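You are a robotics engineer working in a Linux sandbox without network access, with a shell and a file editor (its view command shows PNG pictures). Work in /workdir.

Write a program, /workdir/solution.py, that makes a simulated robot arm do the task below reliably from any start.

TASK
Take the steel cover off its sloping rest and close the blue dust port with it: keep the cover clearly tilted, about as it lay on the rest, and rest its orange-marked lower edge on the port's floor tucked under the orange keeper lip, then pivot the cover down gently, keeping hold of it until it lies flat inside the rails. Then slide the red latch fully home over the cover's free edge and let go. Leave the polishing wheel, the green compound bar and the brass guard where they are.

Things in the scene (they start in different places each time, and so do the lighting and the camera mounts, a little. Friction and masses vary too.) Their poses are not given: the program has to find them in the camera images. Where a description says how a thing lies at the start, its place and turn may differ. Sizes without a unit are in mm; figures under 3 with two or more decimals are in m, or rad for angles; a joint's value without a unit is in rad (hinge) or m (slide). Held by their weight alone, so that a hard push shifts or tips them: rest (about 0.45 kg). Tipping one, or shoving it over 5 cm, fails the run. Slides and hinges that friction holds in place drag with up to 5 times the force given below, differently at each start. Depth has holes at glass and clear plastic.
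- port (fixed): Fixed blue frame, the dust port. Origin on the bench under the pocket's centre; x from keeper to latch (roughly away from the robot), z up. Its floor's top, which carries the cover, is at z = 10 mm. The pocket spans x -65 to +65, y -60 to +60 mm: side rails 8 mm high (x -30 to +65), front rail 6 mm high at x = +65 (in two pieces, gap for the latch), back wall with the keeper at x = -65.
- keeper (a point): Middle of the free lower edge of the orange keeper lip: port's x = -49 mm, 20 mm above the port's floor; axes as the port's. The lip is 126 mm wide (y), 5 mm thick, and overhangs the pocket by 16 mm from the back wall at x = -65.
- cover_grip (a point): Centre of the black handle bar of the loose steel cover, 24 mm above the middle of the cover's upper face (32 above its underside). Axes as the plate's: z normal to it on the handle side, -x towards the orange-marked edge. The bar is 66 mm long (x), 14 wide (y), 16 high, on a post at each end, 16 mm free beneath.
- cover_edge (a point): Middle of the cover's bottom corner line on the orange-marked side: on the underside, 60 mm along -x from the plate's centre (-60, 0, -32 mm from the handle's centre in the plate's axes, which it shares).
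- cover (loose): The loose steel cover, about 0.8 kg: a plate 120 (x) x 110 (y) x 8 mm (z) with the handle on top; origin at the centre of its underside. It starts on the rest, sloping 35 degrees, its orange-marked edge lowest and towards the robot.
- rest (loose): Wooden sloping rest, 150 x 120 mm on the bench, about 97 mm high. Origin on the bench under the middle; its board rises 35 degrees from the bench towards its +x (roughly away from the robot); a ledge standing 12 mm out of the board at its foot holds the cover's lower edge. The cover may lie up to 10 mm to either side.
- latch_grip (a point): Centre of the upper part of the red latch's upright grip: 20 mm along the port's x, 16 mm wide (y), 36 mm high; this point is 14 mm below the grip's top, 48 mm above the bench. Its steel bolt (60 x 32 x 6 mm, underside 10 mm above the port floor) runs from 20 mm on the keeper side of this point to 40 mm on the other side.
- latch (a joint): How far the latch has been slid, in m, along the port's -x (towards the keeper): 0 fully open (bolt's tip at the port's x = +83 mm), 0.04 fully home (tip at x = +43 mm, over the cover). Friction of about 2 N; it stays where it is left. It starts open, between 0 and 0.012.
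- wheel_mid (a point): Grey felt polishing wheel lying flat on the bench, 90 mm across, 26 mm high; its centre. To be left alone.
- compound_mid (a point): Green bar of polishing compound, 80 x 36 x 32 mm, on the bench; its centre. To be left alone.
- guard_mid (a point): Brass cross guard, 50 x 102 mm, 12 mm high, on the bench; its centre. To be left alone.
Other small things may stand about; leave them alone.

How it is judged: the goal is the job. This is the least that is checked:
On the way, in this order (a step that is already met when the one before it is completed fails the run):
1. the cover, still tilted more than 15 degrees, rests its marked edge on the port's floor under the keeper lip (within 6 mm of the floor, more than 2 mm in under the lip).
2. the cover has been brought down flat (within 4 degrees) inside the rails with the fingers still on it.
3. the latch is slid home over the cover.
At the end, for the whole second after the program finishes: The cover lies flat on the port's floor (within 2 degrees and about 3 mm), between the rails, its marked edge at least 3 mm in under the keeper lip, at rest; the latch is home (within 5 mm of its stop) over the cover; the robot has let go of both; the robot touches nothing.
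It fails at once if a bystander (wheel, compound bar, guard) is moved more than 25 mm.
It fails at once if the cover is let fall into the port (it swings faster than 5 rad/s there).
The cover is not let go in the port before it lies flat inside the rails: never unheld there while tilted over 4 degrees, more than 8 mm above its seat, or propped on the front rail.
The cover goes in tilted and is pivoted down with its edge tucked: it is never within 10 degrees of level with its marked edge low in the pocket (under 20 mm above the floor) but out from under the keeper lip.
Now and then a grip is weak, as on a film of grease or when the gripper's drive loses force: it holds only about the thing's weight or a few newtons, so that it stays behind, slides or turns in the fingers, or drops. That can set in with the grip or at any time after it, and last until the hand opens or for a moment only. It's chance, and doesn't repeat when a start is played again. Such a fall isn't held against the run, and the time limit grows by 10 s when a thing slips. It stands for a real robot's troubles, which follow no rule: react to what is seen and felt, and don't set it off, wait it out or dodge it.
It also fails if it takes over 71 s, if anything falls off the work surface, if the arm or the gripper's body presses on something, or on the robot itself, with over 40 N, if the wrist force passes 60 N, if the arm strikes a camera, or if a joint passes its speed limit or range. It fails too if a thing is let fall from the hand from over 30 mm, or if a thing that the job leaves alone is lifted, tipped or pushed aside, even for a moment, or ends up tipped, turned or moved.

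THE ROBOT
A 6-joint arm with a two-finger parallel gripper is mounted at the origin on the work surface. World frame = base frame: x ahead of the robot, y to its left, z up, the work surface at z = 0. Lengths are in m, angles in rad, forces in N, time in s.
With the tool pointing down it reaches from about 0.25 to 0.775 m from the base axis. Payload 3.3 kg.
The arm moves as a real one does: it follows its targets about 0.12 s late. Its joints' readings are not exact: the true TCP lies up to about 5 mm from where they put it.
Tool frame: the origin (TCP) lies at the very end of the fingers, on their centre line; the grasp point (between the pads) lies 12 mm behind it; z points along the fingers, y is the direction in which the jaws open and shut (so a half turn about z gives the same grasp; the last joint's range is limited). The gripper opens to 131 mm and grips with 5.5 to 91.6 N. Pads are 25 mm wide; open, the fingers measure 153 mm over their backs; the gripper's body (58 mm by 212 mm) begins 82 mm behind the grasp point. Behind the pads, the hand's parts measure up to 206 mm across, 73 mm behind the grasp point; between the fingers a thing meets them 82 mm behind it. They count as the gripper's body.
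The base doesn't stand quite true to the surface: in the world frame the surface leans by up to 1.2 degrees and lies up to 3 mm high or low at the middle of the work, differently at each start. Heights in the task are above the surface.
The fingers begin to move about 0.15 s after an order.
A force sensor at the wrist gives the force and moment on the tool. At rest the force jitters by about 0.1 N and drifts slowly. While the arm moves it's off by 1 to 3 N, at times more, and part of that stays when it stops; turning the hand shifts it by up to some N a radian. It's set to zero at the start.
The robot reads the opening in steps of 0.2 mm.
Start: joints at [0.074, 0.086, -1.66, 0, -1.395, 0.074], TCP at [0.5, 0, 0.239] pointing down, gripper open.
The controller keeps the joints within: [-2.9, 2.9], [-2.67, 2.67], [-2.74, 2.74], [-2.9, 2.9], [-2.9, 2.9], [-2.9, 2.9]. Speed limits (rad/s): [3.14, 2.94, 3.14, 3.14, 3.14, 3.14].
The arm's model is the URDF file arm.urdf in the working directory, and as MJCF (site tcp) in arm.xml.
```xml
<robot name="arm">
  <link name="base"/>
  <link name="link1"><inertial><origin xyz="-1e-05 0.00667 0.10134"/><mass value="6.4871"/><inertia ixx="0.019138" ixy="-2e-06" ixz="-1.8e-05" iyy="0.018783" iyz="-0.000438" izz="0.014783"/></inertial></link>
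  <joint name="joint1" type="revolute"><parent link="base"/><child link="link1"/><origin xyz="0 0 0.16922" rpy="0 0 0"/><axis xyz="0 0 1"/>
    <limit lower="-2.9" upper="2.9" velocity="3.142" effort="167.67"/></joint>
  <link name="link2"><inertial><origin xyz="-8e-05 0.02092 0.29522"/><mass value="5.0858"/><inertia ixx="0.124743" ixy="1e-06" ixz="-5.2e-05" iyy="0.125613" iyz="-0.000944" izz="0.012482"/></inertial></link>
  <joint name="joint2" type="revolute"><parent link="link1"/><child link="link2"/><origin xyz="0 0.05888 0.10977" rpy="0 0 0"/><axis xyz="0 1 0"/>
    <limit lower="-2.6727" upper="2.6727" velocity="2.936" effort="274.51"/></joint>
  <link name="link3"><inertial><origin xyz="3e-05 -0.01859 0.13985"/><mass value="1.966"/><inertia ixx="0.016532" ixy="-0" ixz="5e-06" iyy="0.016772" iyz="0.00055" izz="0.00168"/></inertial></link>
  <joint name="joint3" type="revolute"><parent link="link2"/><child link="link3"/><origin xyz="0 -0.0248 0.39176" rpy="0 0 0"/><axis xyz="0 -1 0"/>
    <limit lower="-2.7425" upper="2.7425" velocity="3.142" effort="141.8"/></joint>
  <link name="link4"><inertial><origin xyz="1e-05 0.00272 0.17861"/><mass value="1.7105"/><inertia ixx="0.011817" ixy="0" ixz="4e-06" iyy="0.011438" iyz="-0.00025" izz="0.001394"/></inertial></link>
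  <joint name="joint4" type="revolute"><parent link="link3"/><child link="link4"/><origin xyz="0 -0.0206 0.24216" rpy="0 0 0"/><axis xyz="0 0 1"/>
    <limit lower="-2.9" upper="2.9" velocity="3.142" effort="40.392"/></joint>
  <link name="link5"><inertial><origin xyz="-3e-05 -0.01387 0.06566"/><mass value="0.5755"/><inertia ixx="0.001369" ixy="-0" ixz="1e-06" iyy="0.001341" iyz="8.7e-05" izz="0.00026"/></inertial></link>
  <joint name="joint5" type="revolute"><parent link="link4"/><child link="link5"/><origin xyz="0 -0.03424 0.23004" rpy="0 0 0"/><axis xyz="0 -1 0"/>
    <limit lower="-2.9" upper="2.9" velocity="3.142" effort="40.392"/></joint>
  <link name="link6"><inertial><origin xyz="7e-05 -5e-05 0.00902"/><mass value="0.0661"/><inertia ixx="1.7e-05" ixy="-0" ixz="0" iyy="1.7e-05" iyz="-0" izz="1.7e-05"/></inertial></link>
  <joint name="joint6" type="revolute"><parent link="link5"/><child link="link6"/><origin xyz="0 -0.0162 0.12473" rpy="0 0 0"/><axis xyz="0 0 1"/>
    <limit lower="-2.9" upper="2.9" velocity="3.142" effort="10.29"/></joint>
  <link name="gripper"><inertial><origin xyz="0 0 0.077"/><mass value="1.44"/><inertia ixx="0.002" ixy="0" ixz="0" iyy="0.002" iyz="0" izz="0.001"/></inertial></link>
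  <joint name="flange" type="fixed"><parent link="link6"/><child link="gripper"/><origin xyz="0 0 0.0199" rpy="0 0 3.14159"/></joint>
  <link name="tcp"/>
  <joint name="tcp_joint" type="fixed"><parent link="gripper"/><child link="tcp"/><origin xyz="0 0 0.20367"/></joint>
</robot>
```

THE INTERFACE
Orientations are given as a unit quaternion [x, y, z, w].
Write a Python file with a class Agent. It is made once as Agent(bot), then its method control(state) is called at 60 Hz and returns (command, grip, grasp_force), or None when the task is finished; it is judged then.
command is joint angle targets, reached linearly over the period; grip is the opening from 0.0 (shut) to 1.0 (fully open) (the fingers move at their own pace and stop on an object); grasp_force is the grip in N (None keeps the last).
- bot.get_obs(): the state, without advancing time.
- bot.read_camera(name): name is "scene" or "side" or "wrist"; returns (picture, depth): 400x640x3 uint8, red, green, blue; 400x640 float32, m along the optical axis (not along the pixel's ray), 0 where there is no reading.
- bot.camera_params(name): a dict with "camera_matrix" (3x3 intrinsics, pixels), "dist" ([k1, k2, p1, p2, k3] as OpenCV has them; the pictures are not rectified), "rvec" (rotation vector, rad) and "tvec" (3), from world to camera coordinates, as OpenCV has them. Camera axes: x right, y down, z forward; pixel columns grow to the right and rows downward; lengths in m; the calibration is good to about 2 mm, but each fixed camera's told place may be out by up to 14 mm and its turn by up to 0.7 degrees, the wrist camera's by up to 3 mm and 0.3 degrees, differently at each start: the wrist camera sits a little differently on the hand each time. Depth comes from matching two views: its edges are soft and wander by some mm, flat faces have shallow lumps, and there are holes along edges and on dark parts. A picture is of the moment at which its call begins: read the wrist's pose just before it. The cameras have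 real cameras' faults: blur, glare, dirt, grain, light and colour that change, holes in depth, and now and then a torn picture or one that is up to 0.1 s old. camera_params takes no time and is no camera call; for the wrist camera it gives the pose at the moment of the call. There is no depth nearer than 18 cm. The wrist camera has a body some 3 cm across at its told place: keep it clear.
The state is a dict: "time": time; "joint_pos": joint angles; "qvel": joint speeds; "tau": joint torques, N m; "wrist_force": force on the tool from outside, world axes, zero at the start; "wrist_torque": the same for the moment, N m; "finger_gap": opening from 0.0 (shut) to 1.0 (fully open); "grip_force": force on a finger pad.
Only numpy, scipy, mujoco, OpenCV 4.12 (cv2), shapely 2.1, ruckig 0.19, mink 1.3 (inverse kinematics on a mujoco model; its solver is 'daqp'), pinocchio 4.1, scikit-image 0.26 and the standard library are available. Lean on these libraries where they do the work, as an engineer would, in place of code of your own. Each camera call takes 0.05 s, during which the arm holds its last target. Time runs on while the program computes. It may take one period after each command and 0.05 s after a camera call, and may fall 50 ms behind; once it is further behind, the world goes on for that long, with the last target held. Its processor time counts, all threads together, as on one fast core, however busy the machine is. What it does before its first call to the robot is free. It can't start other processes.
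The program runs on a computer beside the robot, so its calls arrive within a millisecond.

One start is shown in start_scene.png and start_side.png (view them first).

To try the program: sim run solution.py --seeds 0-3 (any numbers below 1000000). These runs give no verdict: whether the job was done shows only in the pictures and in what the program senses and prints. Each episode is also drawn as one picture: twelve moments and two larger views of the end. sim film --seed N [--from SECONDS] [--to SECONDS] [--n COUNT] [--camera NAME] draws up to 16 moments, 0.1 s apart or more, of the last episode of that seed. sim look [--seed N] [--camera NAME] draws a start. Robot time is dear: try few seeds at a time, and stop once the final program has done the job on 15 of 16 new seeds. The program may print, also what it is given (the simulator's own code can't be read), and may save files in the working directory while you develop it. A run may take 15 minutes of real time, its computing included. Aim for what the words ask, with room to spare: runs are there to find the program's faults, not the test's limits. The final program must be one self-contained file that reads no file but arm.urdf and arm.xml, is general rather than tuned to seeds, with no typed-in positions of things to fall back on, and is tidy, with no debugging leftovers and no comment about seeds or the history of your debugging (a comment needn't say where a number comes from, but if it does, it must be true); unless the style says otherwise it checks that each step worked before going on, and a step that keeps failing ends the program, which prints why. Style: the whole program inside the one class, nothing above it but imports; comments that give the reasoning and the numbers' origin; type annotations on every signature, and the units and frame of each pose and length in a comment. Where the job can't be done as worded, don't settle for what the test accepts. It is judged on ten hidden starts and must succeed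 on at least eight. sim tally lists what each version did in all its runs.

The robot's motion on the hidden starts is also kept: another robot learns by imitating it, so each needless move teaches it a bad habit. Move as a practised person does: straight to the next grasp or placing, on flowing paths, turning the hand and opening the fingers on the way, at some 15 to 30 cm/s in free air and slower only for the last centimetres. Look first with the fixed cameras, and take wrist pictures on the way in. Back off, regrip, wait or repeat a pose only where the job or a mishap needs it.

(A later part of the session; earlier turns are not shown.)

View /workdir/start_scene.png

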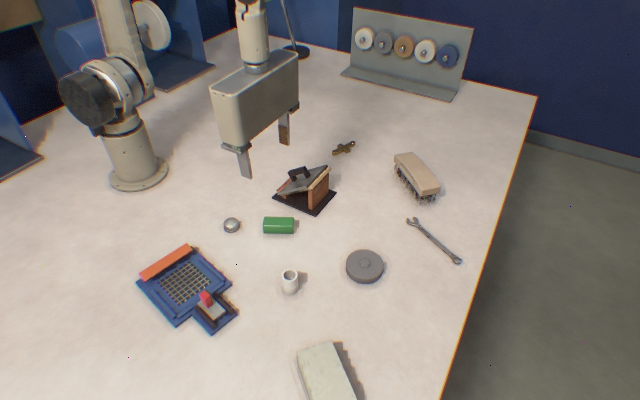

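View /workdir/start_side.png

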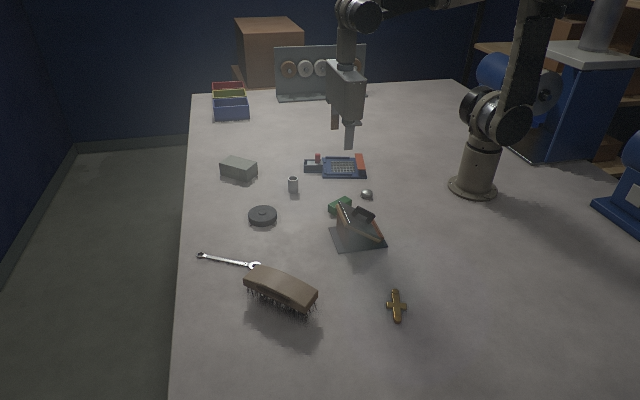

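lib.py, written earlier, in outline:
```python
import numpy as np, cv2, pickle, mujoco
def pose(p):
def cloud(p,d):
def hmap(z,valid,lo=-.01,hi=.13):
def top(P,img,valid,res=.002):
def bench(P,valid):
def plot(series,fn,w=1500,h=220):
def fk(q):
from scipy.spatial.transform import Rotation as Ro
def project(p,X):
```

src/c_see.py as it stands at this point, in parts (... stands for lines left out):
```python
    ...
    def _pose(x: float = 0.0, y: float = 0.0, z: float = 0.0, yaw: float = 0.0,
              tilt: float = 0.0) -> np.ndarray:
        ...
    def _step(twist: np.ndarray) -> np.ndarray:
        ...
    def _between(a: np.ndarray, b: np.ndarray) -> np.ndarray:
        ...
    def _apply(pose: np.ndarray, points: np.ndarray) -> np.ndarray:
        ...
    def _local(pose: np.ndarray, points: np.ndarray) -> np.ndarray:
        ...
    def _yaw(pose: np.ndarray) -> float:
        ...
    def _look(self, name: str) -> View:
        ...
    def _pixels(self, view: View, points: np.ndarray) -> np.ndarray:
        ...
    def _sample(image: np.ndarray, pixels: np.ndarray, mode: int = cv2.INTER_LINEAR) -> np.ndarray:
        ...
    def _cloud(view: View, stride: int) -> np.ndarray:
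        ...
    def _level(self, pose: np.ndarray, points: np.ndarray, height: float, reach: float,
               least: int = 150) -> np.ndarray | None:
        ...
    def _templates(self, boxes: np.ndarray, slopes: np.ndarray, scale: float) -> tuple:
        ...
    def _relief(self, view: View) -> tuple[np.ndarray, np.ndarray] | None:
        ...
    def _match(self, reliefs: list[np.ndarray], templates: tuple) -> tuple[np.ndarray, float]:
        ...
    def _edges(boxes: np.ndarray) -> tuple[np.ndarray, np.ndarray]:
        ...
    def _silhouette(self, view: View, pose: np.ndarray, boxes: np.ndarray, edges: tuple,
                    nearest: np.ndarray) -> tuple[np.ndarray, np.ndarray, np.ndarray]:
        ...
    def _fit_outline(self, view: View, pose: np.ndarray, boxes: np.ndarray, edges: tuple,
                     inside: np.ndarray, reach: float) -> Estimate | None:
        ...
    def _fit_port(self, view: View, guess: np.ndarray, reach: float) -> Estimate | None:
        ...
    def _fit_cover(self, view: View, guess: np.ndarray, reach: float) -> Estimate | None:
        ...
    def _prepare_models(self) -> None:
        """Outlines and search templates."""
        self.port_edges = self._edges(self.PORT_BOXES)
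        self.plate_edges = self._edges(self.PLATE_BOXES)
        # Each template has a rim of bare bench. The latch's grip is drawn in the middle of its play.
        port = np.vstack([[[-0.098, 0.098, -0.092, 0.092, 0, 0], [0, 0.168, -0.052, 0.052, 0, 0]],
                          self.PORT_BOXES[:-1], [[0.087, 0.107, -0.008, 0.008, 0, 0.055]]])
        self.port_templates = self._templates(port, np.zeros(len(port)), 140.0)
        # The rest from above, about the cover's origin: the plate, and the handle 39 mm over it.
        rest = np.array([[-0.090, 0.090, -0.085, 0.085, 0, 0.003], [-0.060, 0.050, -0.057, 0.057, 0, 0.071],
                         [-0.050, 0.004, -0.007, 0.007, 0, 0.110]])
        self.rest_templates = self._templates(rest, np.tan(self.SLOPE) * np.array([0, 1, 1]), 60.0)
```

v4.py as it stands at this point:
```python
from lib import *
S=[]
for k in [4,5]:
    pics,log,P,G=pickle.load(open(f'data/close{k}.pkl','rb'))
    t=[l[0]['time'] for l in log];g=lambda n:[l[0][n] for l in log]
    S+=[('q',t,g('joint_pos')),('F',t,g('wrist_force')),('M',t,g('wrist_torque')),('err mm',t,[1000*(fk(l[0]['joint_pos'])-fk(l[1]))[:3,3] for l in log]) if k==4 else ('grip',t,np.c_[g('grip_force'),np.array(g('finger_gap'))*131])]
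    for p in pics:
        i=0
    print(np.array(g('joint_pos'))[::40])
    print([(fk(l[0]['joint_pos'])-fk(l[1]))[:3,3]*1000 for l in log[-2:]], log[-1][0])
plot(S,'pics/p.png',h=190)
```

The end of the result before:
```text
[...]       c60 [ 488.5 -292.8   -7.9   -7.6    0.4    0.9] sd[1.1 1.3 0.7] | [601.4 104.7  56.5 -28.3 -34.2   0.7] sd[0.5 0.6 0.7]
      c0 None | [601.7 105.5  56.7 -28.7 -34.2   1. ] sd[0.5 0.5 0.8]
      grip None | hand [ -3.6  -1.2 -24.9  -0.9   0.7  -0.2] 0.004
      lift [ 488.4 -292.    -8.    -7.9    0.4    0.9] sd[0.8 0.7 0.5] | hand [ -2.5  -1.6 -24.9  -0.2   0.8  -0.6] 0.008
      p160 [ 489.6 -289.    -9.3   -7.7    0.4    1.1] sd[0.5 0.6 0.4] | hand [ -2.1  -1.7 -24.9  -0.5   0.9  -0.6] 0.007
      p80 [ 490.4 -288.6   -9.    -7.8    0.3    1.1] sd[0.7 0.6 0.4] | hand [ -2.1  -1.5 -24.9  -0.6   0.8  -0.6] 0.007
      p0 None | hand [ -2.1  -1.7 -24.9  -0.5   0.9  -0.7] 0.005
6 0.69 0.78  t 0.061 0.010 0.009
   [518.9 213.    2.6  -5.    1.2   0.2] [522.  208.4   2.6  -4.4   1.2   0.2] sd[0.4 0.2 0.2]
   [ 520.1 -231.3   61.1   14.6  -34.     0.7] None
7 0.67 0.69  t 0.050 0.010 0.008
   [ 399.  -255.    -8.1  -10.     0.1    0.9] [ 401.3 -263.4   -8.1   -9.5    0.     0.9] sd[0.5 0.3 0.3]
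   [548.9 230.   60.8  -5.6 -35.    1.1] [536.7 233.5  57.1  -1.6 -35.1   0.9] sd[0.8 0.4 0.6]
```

```bash
cd /workdir; cat >> src/a_head.py <<'E'
    # The tool's pose in the cover's frame. The tips stop 10 mm short of the plate. The grasp is
    # 17 mm up the bar, which at 35 degrees is straight above the plate's centre of mass
    # (about 26 mm under the bar's centre), so the cover's weight doesn't twist it in the fingers.
    GRASP = np.array([[1.0, 0, 0, 0.017], [0, -1, 0, 0], [0, 0, -1, 0.018], [0, 0, 0, 1]])
    DOWN = np.diag([1.0, -1.0, -1.0, 1.0])  # the tool pointing down a frame's z axis
    FULL_OPENING = 0.131  # m
    OPENING = 0.046  # m: 15 mm to spare on each side of the handle or the latch's grip
    SPEED = 0.25  # m/s, in free air
    CREEP = 0.008  # m/s, when a touch is expected: the arm runs on 1 mm in its 0.12 s of lag
    LAG = 0.12  # s
    SPEED_LIMITS = np.array([3.14, 2.94, 3.14, 3.14, 3.14, 3.14])  # rad/s
    JOINT_LIMITS = np.array([2.9, 2.67, 2.74, 2.9, 2.9, 2.9])  # rad, either way

    # The marked edge's x in the port's frame, m. It lands just under the lip, where the plate's
    # face is 8 mm clear of it, and slides in to where the flat cover has 5 mm at either end.
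    LANDING_X = -0.051
    TUCKED_X = -0.059
    HOVER = 0.003  # m above the floor, from where the edge feels its way down
    LATCH_OPEN_X = 0.103  # m, port's frame: the grip's centre with the latch fully open
    LATCH_TRAVEL = 0.040  # m
    TRIES = 4

    def __init__(self, bot: Any) -> None:
        self.bot = bot
        model = mujoco.MjModel.from_xml_path("arm.xml")
        self.target = mink.Configuration(model)  # the joint targets
        self.scratch = mink.Configuration(model)
        self.reach_task = mink.FrameTask("tcp", "site", position_cost=1.0, orientation_cost=0.5)
        self.rays: dict[str, np.ndarray] = {}  # per camera: each pixel's ray at 1 m of depth
        self._prepare_models()

        self.state: dict[str, Any] = {}
        self.dt = self.PERIOD  # s since the previous command
        self.command = np.eye(4)  # the tool's commanded pose
        self.joint_speed = np.zeros(6)  # commanded, rad/s
        self.opening = self.FULL_OPENING  # commanded, m
        self.squeeze = 85.0  # commanded, N
        self.forces: deque[np.ndarray] = deque(maxlen=24)  # the latest wrist forces, N, world frame

        self.port = self.Estimate(np.eye(4), np.eye(6))
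        self.cover = self.Estimate(np.eye(4), np.eye(6))  # where it lies while it isn't held
        self.held: np.ndarray | None = None  # the cover's pose in the tool's frame while it is
        self.last_camera = np.zeros(3)  # m, world frame: where the last wrist picture was taken
        self.latch = 0.006  # m slid; the middle of its starting range until it is seen
        self.job = self._job()

    def control(self, state: dict[str, Any]) -> tuple[np.ndarray, float, float] | None:
        """One control period: joint targets (rad), opening (0 to 1) and grip force (N)."""
        self.state = state
        self.forces.append(np.asarray(state["wrist_force"], float))
        try:
            next(self.job)
        except StopIteration:
            return None
        except self.Mishap as reason:
            print(f"Giving up: {reason}")
            return None
        return self.target.q, self.opening / self.FULL_OPENING, self.squeeze

E
cat > src/b_job.py <<'E'
    # ------------------------------------------------------------------ the job

    def _job(self) -> Generator:
        """The whole task."""
        self.target.update(np.asarray(self.state["joint_pos"], float))
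        self.command = self._forward(self.target.q)
        self._survey()
        yield from self._persist(self._close_port, self._recover_cover)
        yield from self._persist(self._slide_latch, self._clear_latch)
        print("The port is closed and latched.")

    def _persist(self, step: Callable[[], Generator], recover: Callable[[], Generator]) -> Generator:
        """Run a step, recovering from its mishaps until it works or has failed TRIES times."""
        for attempt in range(self.TRIES):
            try:
                if attempt:
                    yield from recover()
                yield from step()
                return
            except self.Mishap as reason:
                print(f"{self.state['time']:.1f} s: {reason}")
                yield from self._brake()
        raise self.Mishap(f"the same step failed {self.TRIES} times")

    def _survey(self) -> None:
        """Find the port and the cover in the height maps of all three cameras."""
        for _ in range(self.TRIES):
            views = [self._look(name) for name in ("scene", "side", "wrist")]
            maps = [found for found in map(self._relief, views) if found is not None]
            if not maps:
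                continue
            bench, reliefs = maps[-1][0], [relief for _, relief in maps]
            port, port_score = self._match(reliefs, self.port_templates)
            rest, rest_score = self._match(reliefs, self.rest_templates)
            if min(port_score, rest_score) > 0.35:  # true matches score about 0.7
                break
        else:
            raise self.Mishap("the port and the cover were not both found")
        rough = np.diag(np.square([0.01, 0.01, 0.006, 0.02, 0.02, 0.07]))
        self.port = self.Estimate(bench @ port, rough)
        self.cover = self.Estimate(bench @ rest @ self._pose(-0.005, 0, 0.058, tilt=self.SLOPE), rough)
        self.last_camera = views[-1].camera[:3, 3]
        self._track_port(views[-1])
        self._track_cover(views[-1])

    def _close_port(self) -> Generator:
        """Bring the cover to its seat."""
        if self.held is None:
            yield from self._take_cover()
        yield from self._carry_cover()
        yield from self._seat_cover()

    def _take_cover(self) -> Generator:
        """Swing in over the handle, looking on the way, and grip it."""
        self.opening, self.squeeze = self.OPENING, 85.0
        distance = np.linalg.norm((self.cover.pose @ self.GRASP - self.command)[:3, 3])
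        standoff = np.clip(0.5 * distance, 0.04, 0.12)

        def route() -> list[np.ndarray]:
            return [self.cover.pose @ self._pose(z=back) @ self.GRASP
                    for back in (standoff, max(standoff / 2, 0.035), 0.0)]

        def look(left: float) -> None:
            self._track_cover(self._look("wrist"))
            if left < 0.05 and self._spread(self.cover) > 0.005:
                raise self.Mishap("the cover is not where it was expected")

        yield from self._travel(route, self.SPEED, look, (0.17, 0.10, 0.045))
        yield from self._grip(0.014, "handle")
        self.held = np.linalg.inv(self.GRASP)

    def _at_edge(self, edge: np.ndarray) -> np.ndarray:
        """The tool's pose that puts the held cover's marked edge at a pose in the port's frame."""
        return self.port.pose @ edge @ self._pose(x=0.060) @ np.linalg.inv(self.held)

    def _edge(self, tcp: np.ndarray) -> np.ndarray:
        """Pose of the held cover's marked edge in the port's frame, for a pose of the tool."""
        return np.linalg.solve(self.port.pose, tcp @ self.held @ self._pose(x=-0.060))

    def _carry_cover(self) -> Generator:
        """Bring the tilted cover's edge to just over the port's floor, at the keeper lip."""
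        start, edge = self.command, self._edge(self.command)
        x, y, z = edge[:3, 3]
        yaw = self._yaw(edge)

        def glide(back: float) -> np.ndarray:
            """Tool's pose `back` (m) before the landing, on a slope steep enough to clear the lip."""
            return self._at_edge(self._pose(self.LANDING_X + back * 0.64, 0,
                                            self.FLOOR + self.HOVER + back * 0.77, tilt=self.SLOPE))

        def across() -> list[np.ndarray]:
            # Straight up off the ledge, then over at a height that clears even the rest (97 mm).
            over = [self._at_edge(self._pose(share * x - (1 - share) * 0.01, share * y, 0.12, share * yaw,
                                             self.SLOPE)) for share in (0.85, 0.15)]
            return [self._pose(z=np.clip(0.1 - z, 0.0, 0.06)) @ start, *over, glide(0.06), glide(0.025), glide(0)]

        def upwards() -> list[np.ndarray]:
            # A cover that is in the pocket already is raised about its edge before it is drawn back.
            raised = self._at_edge(self._pose(max(x, self.TUCKED_X), y, z + 0.001, yaw, self.SLOPE))
            return [raised, glide(0.012), glide(0.012), glide(0)]

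        def look(_: float) -> None:
            view = self._look("wrist")
            self._track_held(view)
            self._track_port(view)

        if -0.075 < x < -0.02 and abs(y) < 0.03 and z < 0.035 and abs(yaw) < 0.4:
            yield from self._travel(upwards, 0.08, look, (0.03, 0.012))
        else:
            yield from self._travel(across, self.SPEED, look, (0.5, 0.4, 0.31, 0.24, 0.17, 0.06, 0.025, 0.01))
        if self._spread(self.port) > 0.004:
            raise self.Mishap("the port was not seen well enough to put the cover in")

    def _seat_cover(self) -> Generator:
        """Rest the edge on the floor, slide it under the lip, and pivot the cover down on it."""
        # What is left of the last picture's correction is worked in during the touch-down.
        residue = self._between(self._at_edge(self._pose(self.LANDING_X, 0, self.FLOOR + self.HOVER,
                                                         tilt=self.SLOPE)), self.command)
        height, free = self.HOVER, self._force(8)
        while self._force(2)[2] - free[2] < 3.0:  # above the sensor's error at this pace
            if height < -0.005:
                break
            if self._force(2)[2] - free[2] < 1.0:
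                free += 0.1 * (self._force(2) - free)
            height -= self.CREEP * self.dt
            residue *= 0.85
            yield from self._move(self._at_edge(self._pose(self.LANDING_X, 0, self.FLOOR + height,
                                                           tilt=self.SLOPE)) @ self._step(residue))
        height += self.CREEP * self.LAG
        self.dbg('touch', height=height, free=free)

        give = np.array([0.0, 0.0, height])  # m, port's frame: how far the edge has yielded to touch
        clock = 0.0
        while clock < 2.1:
            clock += self.dt
            push = self._force(3) - free
            excess = push - np.clip(push, [-6, -5, 2], [6, 5, 5])
            give += np.clip(0.0006 * excess, -0.002, 0.006) * self.dt
            residue *= 0.85
            x = self.LANDING_X + (self.TUCKED_X - self.LANDING_X) * self._ease(clock / 0.6)
            tilt = self.SLOPE * (1 - self._ease((clock - 0.35) / 1.75))
            yield from self._move(self._at_edge(self._pose(*give + [x, 0, self.FLOOR], tilt=tilt))
                                  @ self._step(residue))
        self.dbg('pivoted', give=give)

        # Press until the floor has the whole weight.
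        flat, depth = self.command, 0.0
        while self._force(2)[2] - free[2] < 10.0 and depth < 0.005:
            depth += self.CREEP * self.dt
            yield from self._move(self._pose(z=-depth) @ flat)
        self.dbg('pressed', depth=depth)
        self._check_seated()
        self.centre = self.held[1, 3]
        self.held = None

    def _check_seated(self) -> None:
        """Make sure by sight that the cover lies on the floor: then it is inside the rails and
        under the lip too, as the pocket leaves it no other place."""
        for _ in range(self.TRIES):
            view = self._look("wrist")
            self._track_port(view)
            points = self._cloud(view, 3)
            x, y, _ = np.abs(self._local(self.port.pose, points)).T
            face = self._level(self.port.pose @ self._pose(z=self.FLOOR), points[(x < 0.045) & (y < 0.047) & (y > 0.012)],
                               self.PLATE, 0.02, 60)
            if face is None:
                continue
            offset = self._between(self.port.pose, face)
            self.dbg('seated', offset=offset)
            # Propped on a rail it would be 3 mm high in the middle and lean 3 degrees or more.
            if offset[2] - self.FLOOR < 0.0025 and np.hypot(*offset[3:5]) < np.radians(2.0):
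                return
        raise self.Mishap("the cover is not lying flat in the pocket")

    def _recover_cover(self) -> Generator:
        """Get ready for another try at the cover."""
        if self.held is not None:
            return
        yield from self._release()
        view = self._look("wrist")
        found = self._fit_cover(view, self.cover.pose, 0.015)
        if found is None:
            x, y = self.command[:2, 3]
            above = self._pose(x, y, 0.2, self._yaw(self.command)) @ self.DOWN
            start = self.command
            self.opening = self.FULL_OPENING
            yield from self._travel(lambda: [start @ self._pose(z=-0.04), above], self.SPEED)
            yield from self._hold(self.LAG)
            view = self._look("wrist")
            found = self._find_cover(view)
        if found is None:
            raise self.Mishap("the cover was not found lying handle up")
        self.cover, self.last_camera = found, view.camera[:3, 3]

    def _at_latch(self, slid: float, up: float = 0.0) -> np.ndarray:
        """The tool's pose for the latch's grip when slid (m), and `up` (m) above that. The tips are
        38 mm over the bench: 11 mm clear of the guides, with 24 mm of the grip between the pads."""
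        return self.port.pose @ self._pose(self.LATCH_OPEN_X - slid, self.centre, 0.038 + up) @ self.DOWN

    def _slide_latch(self) -> Generator:
        """Pass from the handle to the latch's grip, slide it to its stop, let go and check it."""
        yield from self._release()
        start = self.command
        lift = max(0.0, (self._at_latch(self.latch) - start)[2, 3])
        # Handle and grip lie in one line, so the open fingers go straight from one to the other.
        yield from self._travel(lambda: [self._pose(z=lift) @ start, self._at_latch(self.latch, 0.004),
                                         self._at_latch(self.latch)], self.SPEED)
        self.squeeze = 40.0
        free = self._force(4)
        yield from self._grip(0.016, "latch's grip")

        slid, speed, give, drag = self.latch, 0.0, np.zeros(3), 0.0
        while slid < self.LATCH_TRAVEL + 0.006:
            push = self._force(2) - free
            left = self.LATCH_TRAVEL - slid
            if left > 0.006:
                drag += 0.1 * (push[0] - drag)
            if push[0] > (drag + 6 if left <= 0.006 else 22):
                break
            speed = min(speed + 0.4 * self.dt, 0.07, self.CREEP + 5 * max(left - 0.003, 0))
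            slid += speed * self.dt
            give[1:] += np.clip(0.0006 * (push - np.clip(push, -3, 3)), -0.005, 0.005)[1:] * self.dt
            yield from self._move(self._at_latch(slid) @ self._pose(*give * [1, -1, -1]))
        self.dbg('latched', slid=slid, drag=drag, give=give)
        yield from self._move(self._at_latch(slid - 0.5 * speed * self.LAG) @ self._pose(*give * [1, -1, -1]))
        yield from self._clear_latch()
        if self.latch < self.LATCH_TRAVEL - 0.003:
            raise self.Mishap(f"the latch stopped {1000 * (self.LATCH_TRAVEL - self.latch):.0f} mm short")

    def _clear_latch(self) -> Generator:
        """Let go, rise until the camera has depth on the latch's grip, and see where that is."""
        yield from self._release()
        rise = (self._at_latch(0.0, 0.07) - self.command)[2, 3]
        if rise > 0.005:
            above = self._pose(z=rise) @ self.command
            yield from self._travel(lambda: [above], self.SPEED)
            yield from self._hold(self.LAG)
        for _ in range(self.TRIES):
            if self._track_port(self._look("wrist")):
                self.dbg('latch seen', latch=self.latch)
                return
        raise self.Mishap("the latch can't be seen")

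    # ------------------------------------------------------------------ keeping track

    @staticmethod
    def _spread(estimate: Estimate) -> float:
        """Standard deviation (m) of an estimate's place, in its worse direction on its plane."""
        return float(np.sqrt(max(estimate.cov[0, 0], estimate.cov[1, 1])))

    def _fuse(self, known: Estimate, view: View, fit: Callable) -> Estimate | None:
        """Kalman update of an estimate by a wrist picture; None if the picture doesn't bear it out."""
        # The joints' errors change as the arm moves, so what was seen from elsewhere counts less.
        moved = np.linalg.norm(view.camera[:3, 3] - self.last_camera)
        self.last_camera = view.camera[:3, 3]
        known.cov = known.cov + np.diag(np.square(0.0005 + 0.012 * moved) * np.array([1, 1, 1, 4, 4, 4]))
        seen = fit(view, known.pose, float(np.clip(3 * self._spread(known), 0.007, 0.018)))
        self.dbg('fuse', fit=fit.__name__, seen=seen, known=known, view=view)
        if seen is None:
            return None
        # A picture may be a little old, which shifts what it shows along the way travelled.
        smear = np.r_[0.02 * view.velocity @ known.pose[:3, :3], 0, 0, 0]
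        inverse = np.linalg.inv(known.cov + seen.cov + np.outer(smear, smear))
        change = self._between(known.pose, seen.pose)
        if change @ inverse @ change > 36:  # far beyond chance for six values: a torn or wrong picture
            return None
        gain = known.cov @ inverse
        known.pose, known.cov = known.pose @ self._step(gain @ change), known.cov - gain @ known.cov
        return seen

    def _track_cover(self, view: View) -> None:
        """Refine the lying cover's pose."""
        self._fuse(self.cover, view, self._fit_cover)

    def _track_port(self, view: View) -> bool:
        """Refine the port's pose, and the latch's place; True if that was seen."""
        seen = self._fuse(self.port, view, self._fit_port)
        if seen is None:
            return False
        x, y, z = self._local(seen.pose, self._cloud(view, 2)).T
        # The top of the latch's grip: 62 mm high, 12 mm above the seated cover's handle.
        top = x[(np.abs(z - 0.062) < 0.003) & (np.abs(y) < 0.007) & (x > 0.045) & (x < 0.122)]
        if len(top) < 12:
            return False
        near, far = np.percentile(top, [4, 96])
        if abs(far - near - 0.018) > 0.004:  # the grip is 20 mm long; else part of it is hidden
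            return False
        self.latch = float(np.clip(self.LATCH_OPEN_X - (near + far) / 2, 0, self.LATCH_TRAVEL + 0.003))
        return True

    def _track_held(self, view: View) -> None:
        """Measure how the cover sits in the fingers."""
        # A slipping cover turns about the grasp point, so turned guesses are tried after the last one.
        for turn in np.radians([0, -12, 12, -24, 24, -36, 36]):
            swing = self._pose(z=-0.012, tilt=turn) @ self._pose(z=0.012)
            seen = self._fit_cover(view, view.tcp @ swing @ self.held, 0.012)
            if seen is not None and self._spread(seen) < 0.003:
                self.held = np.linalg.solve(view.tcp, seen.pose)
                self.dbg('held', slip=self._between(np.eye(4), self.GRASP @ self.held))
                return
        self.dbg('held not seen')

    def _find_cover(self, view: View) -> Estimate | None:
        return None

    # ------------------------------------------------------------------ moving

    def _forward(self, joints: np.ndarray) -> np.ndarray:
        """The tool's pose at the joint angles (rad)."""
        self.scratch.update(joints)
        return self.scratch.get_transform_frame_to_world("tcp", "site").as_matrix()

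    def _force(self, count: int) -> np.ndarray:
        """Mean of the last `count` wrist forces, N, in the port's axes."""
        return np.mean(list(self.forces)[-count:], axis=0) @ self.port.pose[:3, :3]

    def _gap(self) -> float:
        """The fingers' opening, m."""
        return self.state["finger_gap"] * self.FULL_OPENING

    @staticmethod
    def _ease(share: float) -> float:
        """Smooth rise from 0 to 1 as share goes from 0 to 1."""
        return float(1 - np.cos(np.pi * np.clip(share, 0, 1))) / 2

    def _move(self, pose: np.ndarray) -> Generator:
        """Command the tool's pose for one period, and watch for the cover's loss."""
        before = self.target.q
        self.reach_task.set_target(mink.SE3.from_matrix(pose))
        for _ in range(2):
            self.target.integrate_inplace(
                mink.solve_ik(self.target, [self.reach_task], 1.0, "daqp", damping=1e-5, limits=[]), 1.0)
        if np.any(np.abs(self.target.q) > self.JOINT_LIMITS - 0.02):
            self.target.update(before)
            raise self.Mishap("the move would take a joint to the end of its range")
        self.command, self.joint_speed = pose, (self.target.q - before) / self.dt
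        yield
        self.dt = self.PERIOD
        if self.held is not None and self._gap() < 0.008:
            self.held = None
            raise self.Mishap("the cover slipped out of the fingers")

    def _hold(self, duration: float) -> Generator:
        """Stay for a time (s)."""
        for _ in range(round(duration / self.PERIOD)):
            yield from self._move(self.command)

    def _brake(self) -> Generator:
        """Run smoothly out of whatever move was under way."""
        while np.abs(self.joint_speed).max() > 0.02:
            self.joint_speed *= 0.8
            self.target.update(np.clip(self.target.q + self.joint_speed * self.PERIOD,
                                       0.02 - self.JOINT_LIMITS, self.JOINT_LIMITS - 0.02))
            yield
        self.command = self._forward(self.target.q)

    def _travel(self, route: Callable[[], list[np.ndarray]], speed: float,
                look: Callable[[float], None] | None = None, marks: tuple[float, ...] = ()) -> Generator:
        """Follow a spline that rounds off the route's tool poses and stops at the last one.

        The route is asked for anew each period, so the path bends to what the pictures show. speed is
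        in m/s. look is called, with the way left (m), as that falls below each of the marks (m).
        """
        start = self.command

        def controls() -> np.ndarray:
            return np.array([np.zeros(6)] + [self._between(start, pose) for pose in route()])

        points = controls()
        eased = points.copy()
        degree = min(3, len(points) - 1)
        knots = np.r_[np.zeros(degree), np.linspace(0, 1, len(points) - degree + 1), np.ones(degree)]
        basis = BSpline(knots, np.eye(len(points)), degree)
        shares = np.linspace(0, 1, 400)
        # Turning counts as way too: 0.15 m a radian.
        steps = np.diff(basis(shares) @ points, axis=0) * [1, 1, 1, 0.15, 0.15, 0.15]
        way = np.r_[0, np.cumsum(np.linalg.norm(steps, axis=1) + 1e-9)]
        pending = [mark for mark in marks if mark < way[-1]]

        planner, plan, profile = ruckig.Ruckig(1), ruckig.InputParameter(1), ruckig.Trajectory(1)
        plan.target_position, plan.max_velocity = [way[-1]], [speed]
        plan.max_acceleration, plan.max_jerk = [0.6], [4.0]
        while True:
            if pending and way[-1] - plan.current_position[0] < pending[0]:
                look(pending.pop(0))
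                # The path's clock runs on through the camera call, so that the pace is kept.
                self.dt = min(self.bot.get_obs()["time"] - self.state["time"], 0.05) + self.PERIOD
            planner.calculate(plan, profile)
            done = profile.duration <= self.dt
            plan.current_position, plan.current_velocity, plan.current_acceleration = profile.at_time(
                min(self.dt, profile.duration))
            blend = 1 - np.exp(-self.dt / 0.07)
            eased += blend * (controls() - eased)
            points += blend * (eased - points)
            yield from self._move(start @ self._step(basis(np.interp(plan.current_position[0], way, shares)) @ points))
            if done:
                return
            if np.linalg.norm(self._force(3)) > 28:
                raise self.Mishap("the hand ran into something")
            # Slow down where a joint would pass half its speed limit.
            load = np.max(np.abs(self.joint_speed) / self.SPEED_LIMITS)
            plan.max_velocity = [float(np.clip(0.5 * plan.current_velocity[0] / (load + 1e-6), 0.05, speed))
                                 if load > 0.25 else speed]

    def _grip(self, width: float, name: str) -> Generator:
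        """Shut the fingers on a thing of a known width (m)."""
        self.opening = 0.0
        gaps: deque[float] = deque(maxlen=4)
        for _ in range(60):
            yield from self._move(self.command)
            gaps.append(self._gap())
            if len(gaps) == 4 and np.ptp(gaps) < 0.0003 and gaps[-1] < width + 0.003:
                break
        if abs(self._gap() - width) > 0.003:
            raise self.Mishap(f"the fingers did not shut on the {name}")

    def _release(self) -> Generator:
        """Open the fingers until they are clear of what they held."""
        self.held, self.opening = None, self.OPENING
        for _ in range(60):
            if self._gap() > 0.022:
                return
            yield from self._move(self.command)
        raise self.Mishap("the fingers don't open")

E
cat > src/z_dbg.py <<'E'


import pickle, os, time
_Base = Agent
class Agent(_Base):
    def __init__(s, bot):
        super().__init__(bot); s.log=[]; s.ev=[]; s.pics=[]; s.out=[]; s.key=None
    def dbg(s, name, **k):
        t=s.state['time']; k.pop('view',None)
        if name=='fuse':
            seen,known=k['seen'],k['known']
            k=dict(fit=k['fit'],d=None if seen is None else s._between(known.pose,seen.pose),sd=None if seen is None else np.sqrt(np.diag(seen.cov))[[0,1,5]],pic=len(s.pics)-1)
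        s.ev.append((t,name,k))
    def _look(s, name):
        v=super()._look(name)
        s.pics.append((s.state['time'],name,s.bot.camera_params(name),v.colour,v.depth,v.camera,v.tcp,v.velocity,s.port.pose,s.cover.pose,s.held)); return v
    def control(s, st):
        t0=time.process_time()
        try: r=super().control(st)
        except Exception:
            import traceback; traceback.print_exc(); r=None
        s.log.append((st,s.target.q,s.opening,s.held,s.port.pose,time.process_time()-t0))
        if r is None or st['time']>68:
            fn='data/run_%d_%d.pkl'%(time.time()*1000%1e8,os.getpid()); pickle.dump((s.log,s.ev,s.pics),open(fn,'wb')); print('LOG',fn); return None
        return r
E
cat > go.sh <<'E'
#!/bin/bash
cd /workdir; cat src/a_head.py src/b_job.py src/c_see.py src/z_dbg.py $2 > dev.py
sim run dev.py --seeds $1 | tee /tmp/out.txt | grep -v "LOG\|printed:\|drawn" | sed 's/(forces smoothed.*limit)//'
awk '/^seed [0-9]+:/{s=$2; sub(":","",s)} /LOG/{system("mv "$2" data/r"s".pkl")}' /tmp/out.txt
E
chmod +x go.sh
cat > show.py <<'E'
from lib import *
import sys
def load(s): return pickle.load(open(f'data/r{s}.pkl','rb'))
def f(k,v):
    if v is None or isinstance(v,(str,int)): return str(v)
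    v=np.array(v,float)
    if k in('free','drag','push'): pass
    elif v.size==6: v=v*[1e3,1e3,1e3,57.3,57.3,57.3]
    elif k=='sd': v=v*[1e3,1e3,57.3]
    else: v=v*1e3
    return np.array2string(v,precision=1)
if __name__=='__main__':
  for s in sys.argv[1].split(','):
    log,ev,pics=load(s);print('seed',s,'max cpu',np.sort([l[5] for l in log])[-4:],'median',np.median([l[5] for l in log]))
    for t,n,k in ev: print('%5.2f'%t,n,' '.join(a+'='+f(a,b) for a,b in k.items()))
  if len(sys.argv)>2:
    a,b=map(float,sys.argv[2].split('-'));log=[l for l in log if a<=l[0]['time']<=b]
    t=np.array([l[0]['time'] for l in log]);g=lambda n:np.array([l[0][n] for l in log]);P=log[-1][4];R=P[:3,:3]
    X=np.array([fk(q)[:3,3] for q in g('joint_pos')]);C=np.array([fk(l[1])[:3,3] for l in log])
    V=np.array([(fk(q+v*.001)[:3,3]-fk(q)[:3,3])*1e3 for q,v in zip(g('joint_pos'),g('qvel'))])
    plot([('tcp in port',t,(X-P[:3,3])@R),('speed',t,np.linalg.norm(V,axis=1)),('F port',t,g('wrist_force')@R),('M port',t,g('wrist_torque')@R),('cmd-act mm',t,np.clip((C-X)@R*1e3,-5,5)),('grip',t,np.c_[g('grip_force'),g('finger_gap')*131])],'pics/p.png',h=200)
E
./go.sh 4-5; python show.py 5,4 0-99
```

View /workdir/pics/p.png

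```text
seed 4: ran (13.22 s, 0.08 s of it while the program computed)
  peaks : {'wrist_N': 20.13, 'joint_speed': 0.54}
    The port is closed and latched.
seed 5: ran (14.05 s, 0.15 s of it while the program computed)
  peaks : {'wrist_N': 18.83, 'joint_speed': 0.56}
    The port is closed and latched.
2 run
seed 5 max cpu [0.0227 0.0241 0.0259 0.142 ] median 0.0
 0.00 fuse fit=_fit_port d=[ 0.1  1.5 -0.1  0.  -0.   2.4] sd=[0.4 0.3 0.2] pic=2
 0.00 fuse fit=_fit_cover d=[ 0.2  2.6 -0.6  1.4  0.2  1.5] sd=[0.5 0.3 0.5] pic=2
 0.93 fuse fit=_fit_cover d=[ 1.  -0.6 -0.4  0.  -0.   0.4] sd=[0.4 0.3 0.5] pic=3
 1.28 fuse fit=_fit_cover d=[ 1.4 -1.4  0.6 -0.3  0.2  0.5] sd=[0.4 0.4 0.6] pic=4
 1.55 fuse fit=_fit_cover d=[ 1.8 -2.8  1.1 -0.1  0.1  1.1] sd=[0.5 0.6 0.7] pic=5
 2.78 held slip=[-0.5 -1.2  0.5 -0.2 -0.1 -0.1]
 2.78 fuse fit=_fit_port d=None sd=None pic=6
 3.20 held slip=[ 1.6 -1.1  0.6 -0.1  0.  -0.2]
 3.20 fuse fit=_fit_port d=[-1.4 -0.4  1.5  0.   0.1 -1.3] sd=[0.7 0.5 0.4] pic=7
 3.55 held slip=[ 1.6 -1.3  0.5 -0.1 -0.1 -0.1]
 3.55 fuse fit=_fit_port d=[ 0.7 -0.8  0.   0.   0.   0.2] sd=[0.5 0.6 0.4] pic=8
 3.85 held slip=[ 1.6 -1.1  0.6 -0.1  0.1 -0.2]
 3.85 fuse fit=_fit_port d=[ 0.   0.6 -0.1  0.1  0.   0. ] sd=[0.5 0.4 0.3] pic=9
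 4.18 held slip=[ 1.6 -1.1  0.5 -0.  -0.2 -0.2]
 4.18 fuse fit=_fit_port d=[ 1.   1.2  0.   0.1 -0.  -0.2] sd=[0.7 0.7 0.5] pic=10
 4.63 held slip=[ 1.6 -1.2  0.5 -0.1 -0.2 -0.1]
 4.63 fuse fit=_fit_port d=[-0.4  0.   0.3  0.1 -0.1  1. ] sd=[0.7 1.2 1. ] pic=11
 4.80 held slip=[ 1.5 -1.4  0.5 -0.1 -0.1 -0. ]
 4.80 fuse fit=_fit_port d=[-0.3  0.   0.5  0.1 -0.1  0.2] sd=[0.8 1.  0.5] pic=12
 4.90 held slip=[ 1.5 -1.5  0.5 -0.1 -0.2 -0.1]
 4.90 fuse fit=_fit_port d=[-1.  -0.6  0.3  0.  -0.   0.4] sd=[1.  0.8 0.5] pic=13
 5.77 touch height=-1. free=[ -2.6  -0.1 -10.4]
 7.88 pivoted give=[ 1.8  0.  -0.1]
 8.25 pressed depth=2.9
 8.25 fuse fit=_fit_port d=[ 1.4 -0.4 -1.1 -0.  -0.   0.1] sd=[0.5 0.4 0.3] pic=14
 8.25 seated offset=[-0.   0.   9.9  0.1  0.3  0. ]
11.42 latched slid=43.2 drag=5.5 give=[ 0.  -1.5 -1. ]
12.63 fuse fit=_fit_port d=[ 1.1 -0.3 -0.1 -0.  -0.   0.2] sd=[0.5 0.5 0.4] pic=15
12.63 latch seen latch=39.1
seed 4 max cpu [0.0239 0.0245 0.0757 0.1356] median 0.0
 0.00 fuse fit=_fit_port d=[ 1.9  1.  -0.  -0.  -0.   0.6] sd=[0.4 0.3 0.2] pic=2
 0.00 fuse fit=_fit_cover d=[-4.9  0.4  1.1  1.8 -0.2  2.6] sd=[0.4 0.3 0.5] pic=2
 1.10 fuse fit=_fit_cover d=[ 2.5  0.4 -0.4  0.2  0.3 -0.3] sd=[0.3 0.4 0.5] pic=3
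 1.38 fuse fit=_fit_cover d=[1.8 1.6 0.  0.1 0.2 0.4] sd=[0.4 0.5 0.5] pic=4
 1.60 fuse fit=_fit_cover d=[ 1.6  2.3  0.6  0.  -0.1 -0.5] sd=[0.5 0.4 0.7] pic=5
 3.05 held slip=[-0.3 -0.6  0.1 -0.  -0.2  0.4]
 3.05 fuse fit=_fit_port d=None sd=None pic=6
 3.42 held slip=[ 2.2 -0.3 -0.  -0.1 -0.4  0.1]
 3.42 fuse fit=_fit_port d=[-2.2 -6.4 11.4  0.5  2.9  2. ] sd=[0.7 0.7 0.5] pic=7
 3.70 held slip=[ 2.  -0.5  0.  -0.1 -0.   0. ]
 3.70 fuse fit=_fit_port d=[2.6 0.2 6.5 0.  1.8 2.4] sd=[1.  0.8 0.6] pic=8
 3.98 held slip=[ 1.9 -0.6 -0.  -0.1 -0.1  0.1]
 3.98 fuse fit=_fit_port d=[ 1.6 -3.4 -5.8 -0.1 -1.1 -0. ] sd=[1.  1.  0.8] pic=9
 4.42 held slip=[ 1.8 -0.6 -0.  -0.  -0.1  0.3]
 4.42 fuse fit=_fit_port d=None sd=None pic=10
 4.58 held slip=[ 1.8 -0.5 -0.1  0.  -0.   0.2]
 4.58 fuse fit=_fit_port d=[-8.6 -3.6 -0.7 -0.1 -0.6 -0.2] sd=[0.7 1.3 0.7] pic=11
 4.68 held slip=[ 1.7 -0.4 -0.1 -0.  -0.   0.2]
 4.68 fuse fit=_fit_port d=[ 5.5  1.5 -1.9 -0.1 -0.3 -0.2] sd=[0.9 0.8 0.5] pic=12
 4.98 touch height=3.7 free=[ -2.    1.1 -10.3]
 7.10 pivoted give=[2.1 0.  3.8]
 7.10 pressed depth=0.
 7.10 fuse fit=_fit_port d=[ 4.6  2.4  1.3  0.1 -0.2 -0.5] sd=[0.5 0.4 0.3] pic=13
 7.10 seated offset=[ 0.4  0.  12.4  0.  -2.7 -0. ]
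 7.10 fuse fit=_fit_port d=[ 0.1  0.1  0.1  0.1 -0.1 -0.1] sd=[0.5 0.4 0.3] pic=14
 7.10 seated offset=[ 0.3 -0.  12.  -0.  -2.2  0. ]
 7.10 fuse fit=_fit_port d=[-0.   0.2  0.   0.  -0.1 -0.1] sd=[0.6 0.4 0.3] pic=15
 7.10 seated offset=[ 0.3 -0.  12.  -0.  -2.   0. ]
 7.10 fuse fit=_fit_port d=[ 0.1  0.   0.   0.  -0.  -0.1] sd=[0.5 0.4 0.3] pic=16
 7.10 seated offset=[ 0.3  0.  11.9  0.  -1.9  0. ]
10.65 latched slid=45. drag=9.8 give=[ 0.   2.4 -1.5]
11.87 fuse fit=_fit_port d=[ 0.4 -0.3  0.1  0.  -0.   0.6] sd=[0.7 0.5 0.4] pic=17
11.87 latch seen latch=38.7
```

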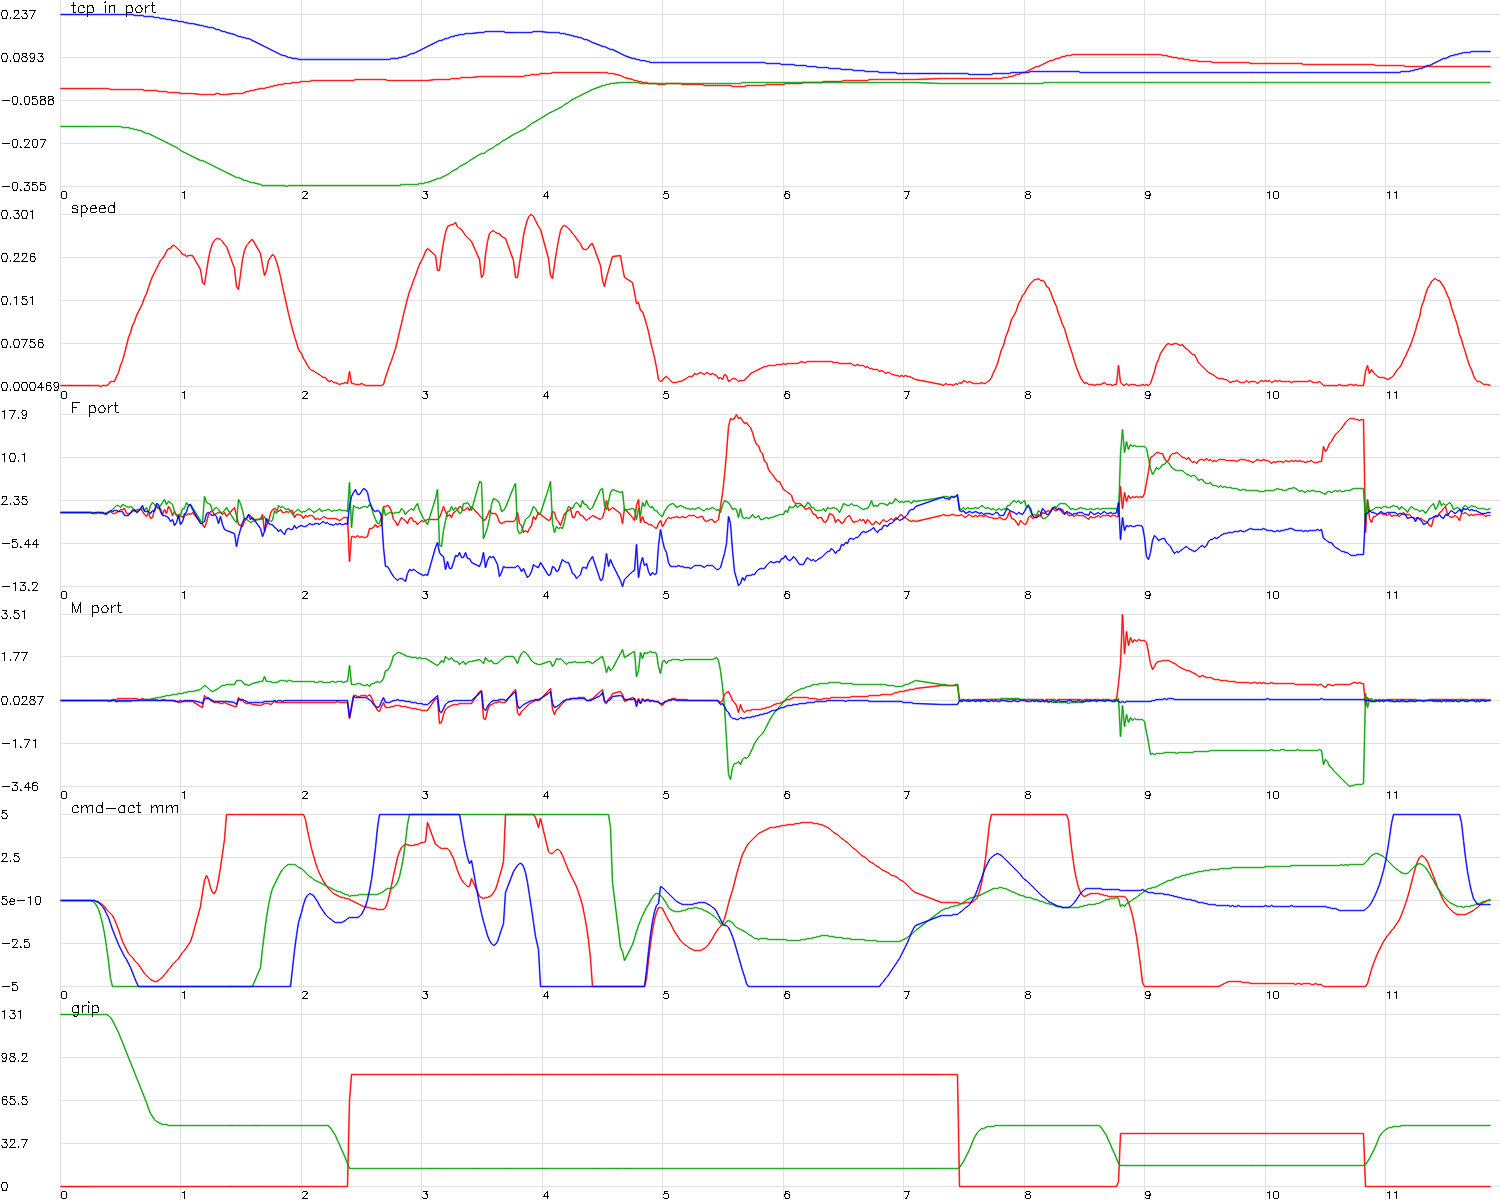

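```bash
cd /workdir; cat > pv.py <<'E'
from lib import *
import sys,off
a=off.load();log,ev,pics=pickle.load(open(f'data/r{sys.argv[1]}.pkl','rb'));rows=[]
for i in map(int,sys.argv[2].split(',')):
    t,n,p,img,dep,cam,tcp,vel,port,cover,held=pics[i];im=img[...,::-1].copy()
    p=dict(p);W=np.linalg.inv(cam);p['rvec']=Ro.from_matrix(W[:3,:3]).as_rotvec();p['tvec']=W[:3,3]
    v=off.view(a,n,p,img,dep,tcp)
    if len(sys.argv)>3:
        off.draw(a,v,im,a._fit_port(v,port,.01),a.PORT_BOXES[:2]);off.draw(a,v,im,a._fit_cover(v,cover if held is None else tcp@held,.012),a.PLATE_BOXES)
    cv2.putText(im,'%d t=%.2f'%(i,t),(5,390),0,.6,(0,255,255))
    rows.append(np.vstack([im,hmap(a._local(log[-1][4],v.points)[...,2],dep>0,-.01,.08)]))
while len(rows)%3: rows.append(rows[0]*0)
cv2.imwrite('pics/p.png',np.vstack([np.hstack(rows[i:i+3]) for i in range(0,len(rows),3)]))
E
python pv.py 4 5,6,7,8,9,11 d
```

View /workdir/pics/p.png

```text
Traceback (most recent call last):
  File "/workdir/pv.py", line 3, in <module>
    a=off.load();log,ev,pics=pickle.load(open(f'data/r{sys.argv[1]}.pkl','rb'));rows=[]
  File "/workdir/off.py", line 4, in load
    src=''.join(open('src/'+f).read() for f in ['a_head.py','c_see.py']);ns={'__name__':'__main__'};exec(src,ns);A=ns['Agent'];a=A();a.rays={};a._forward=fk;a._prepare_models();return a
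                                                                                                                                 ~^^
TypeError: Agent.__init__() missing 1 required positional argument: 'bot'
```

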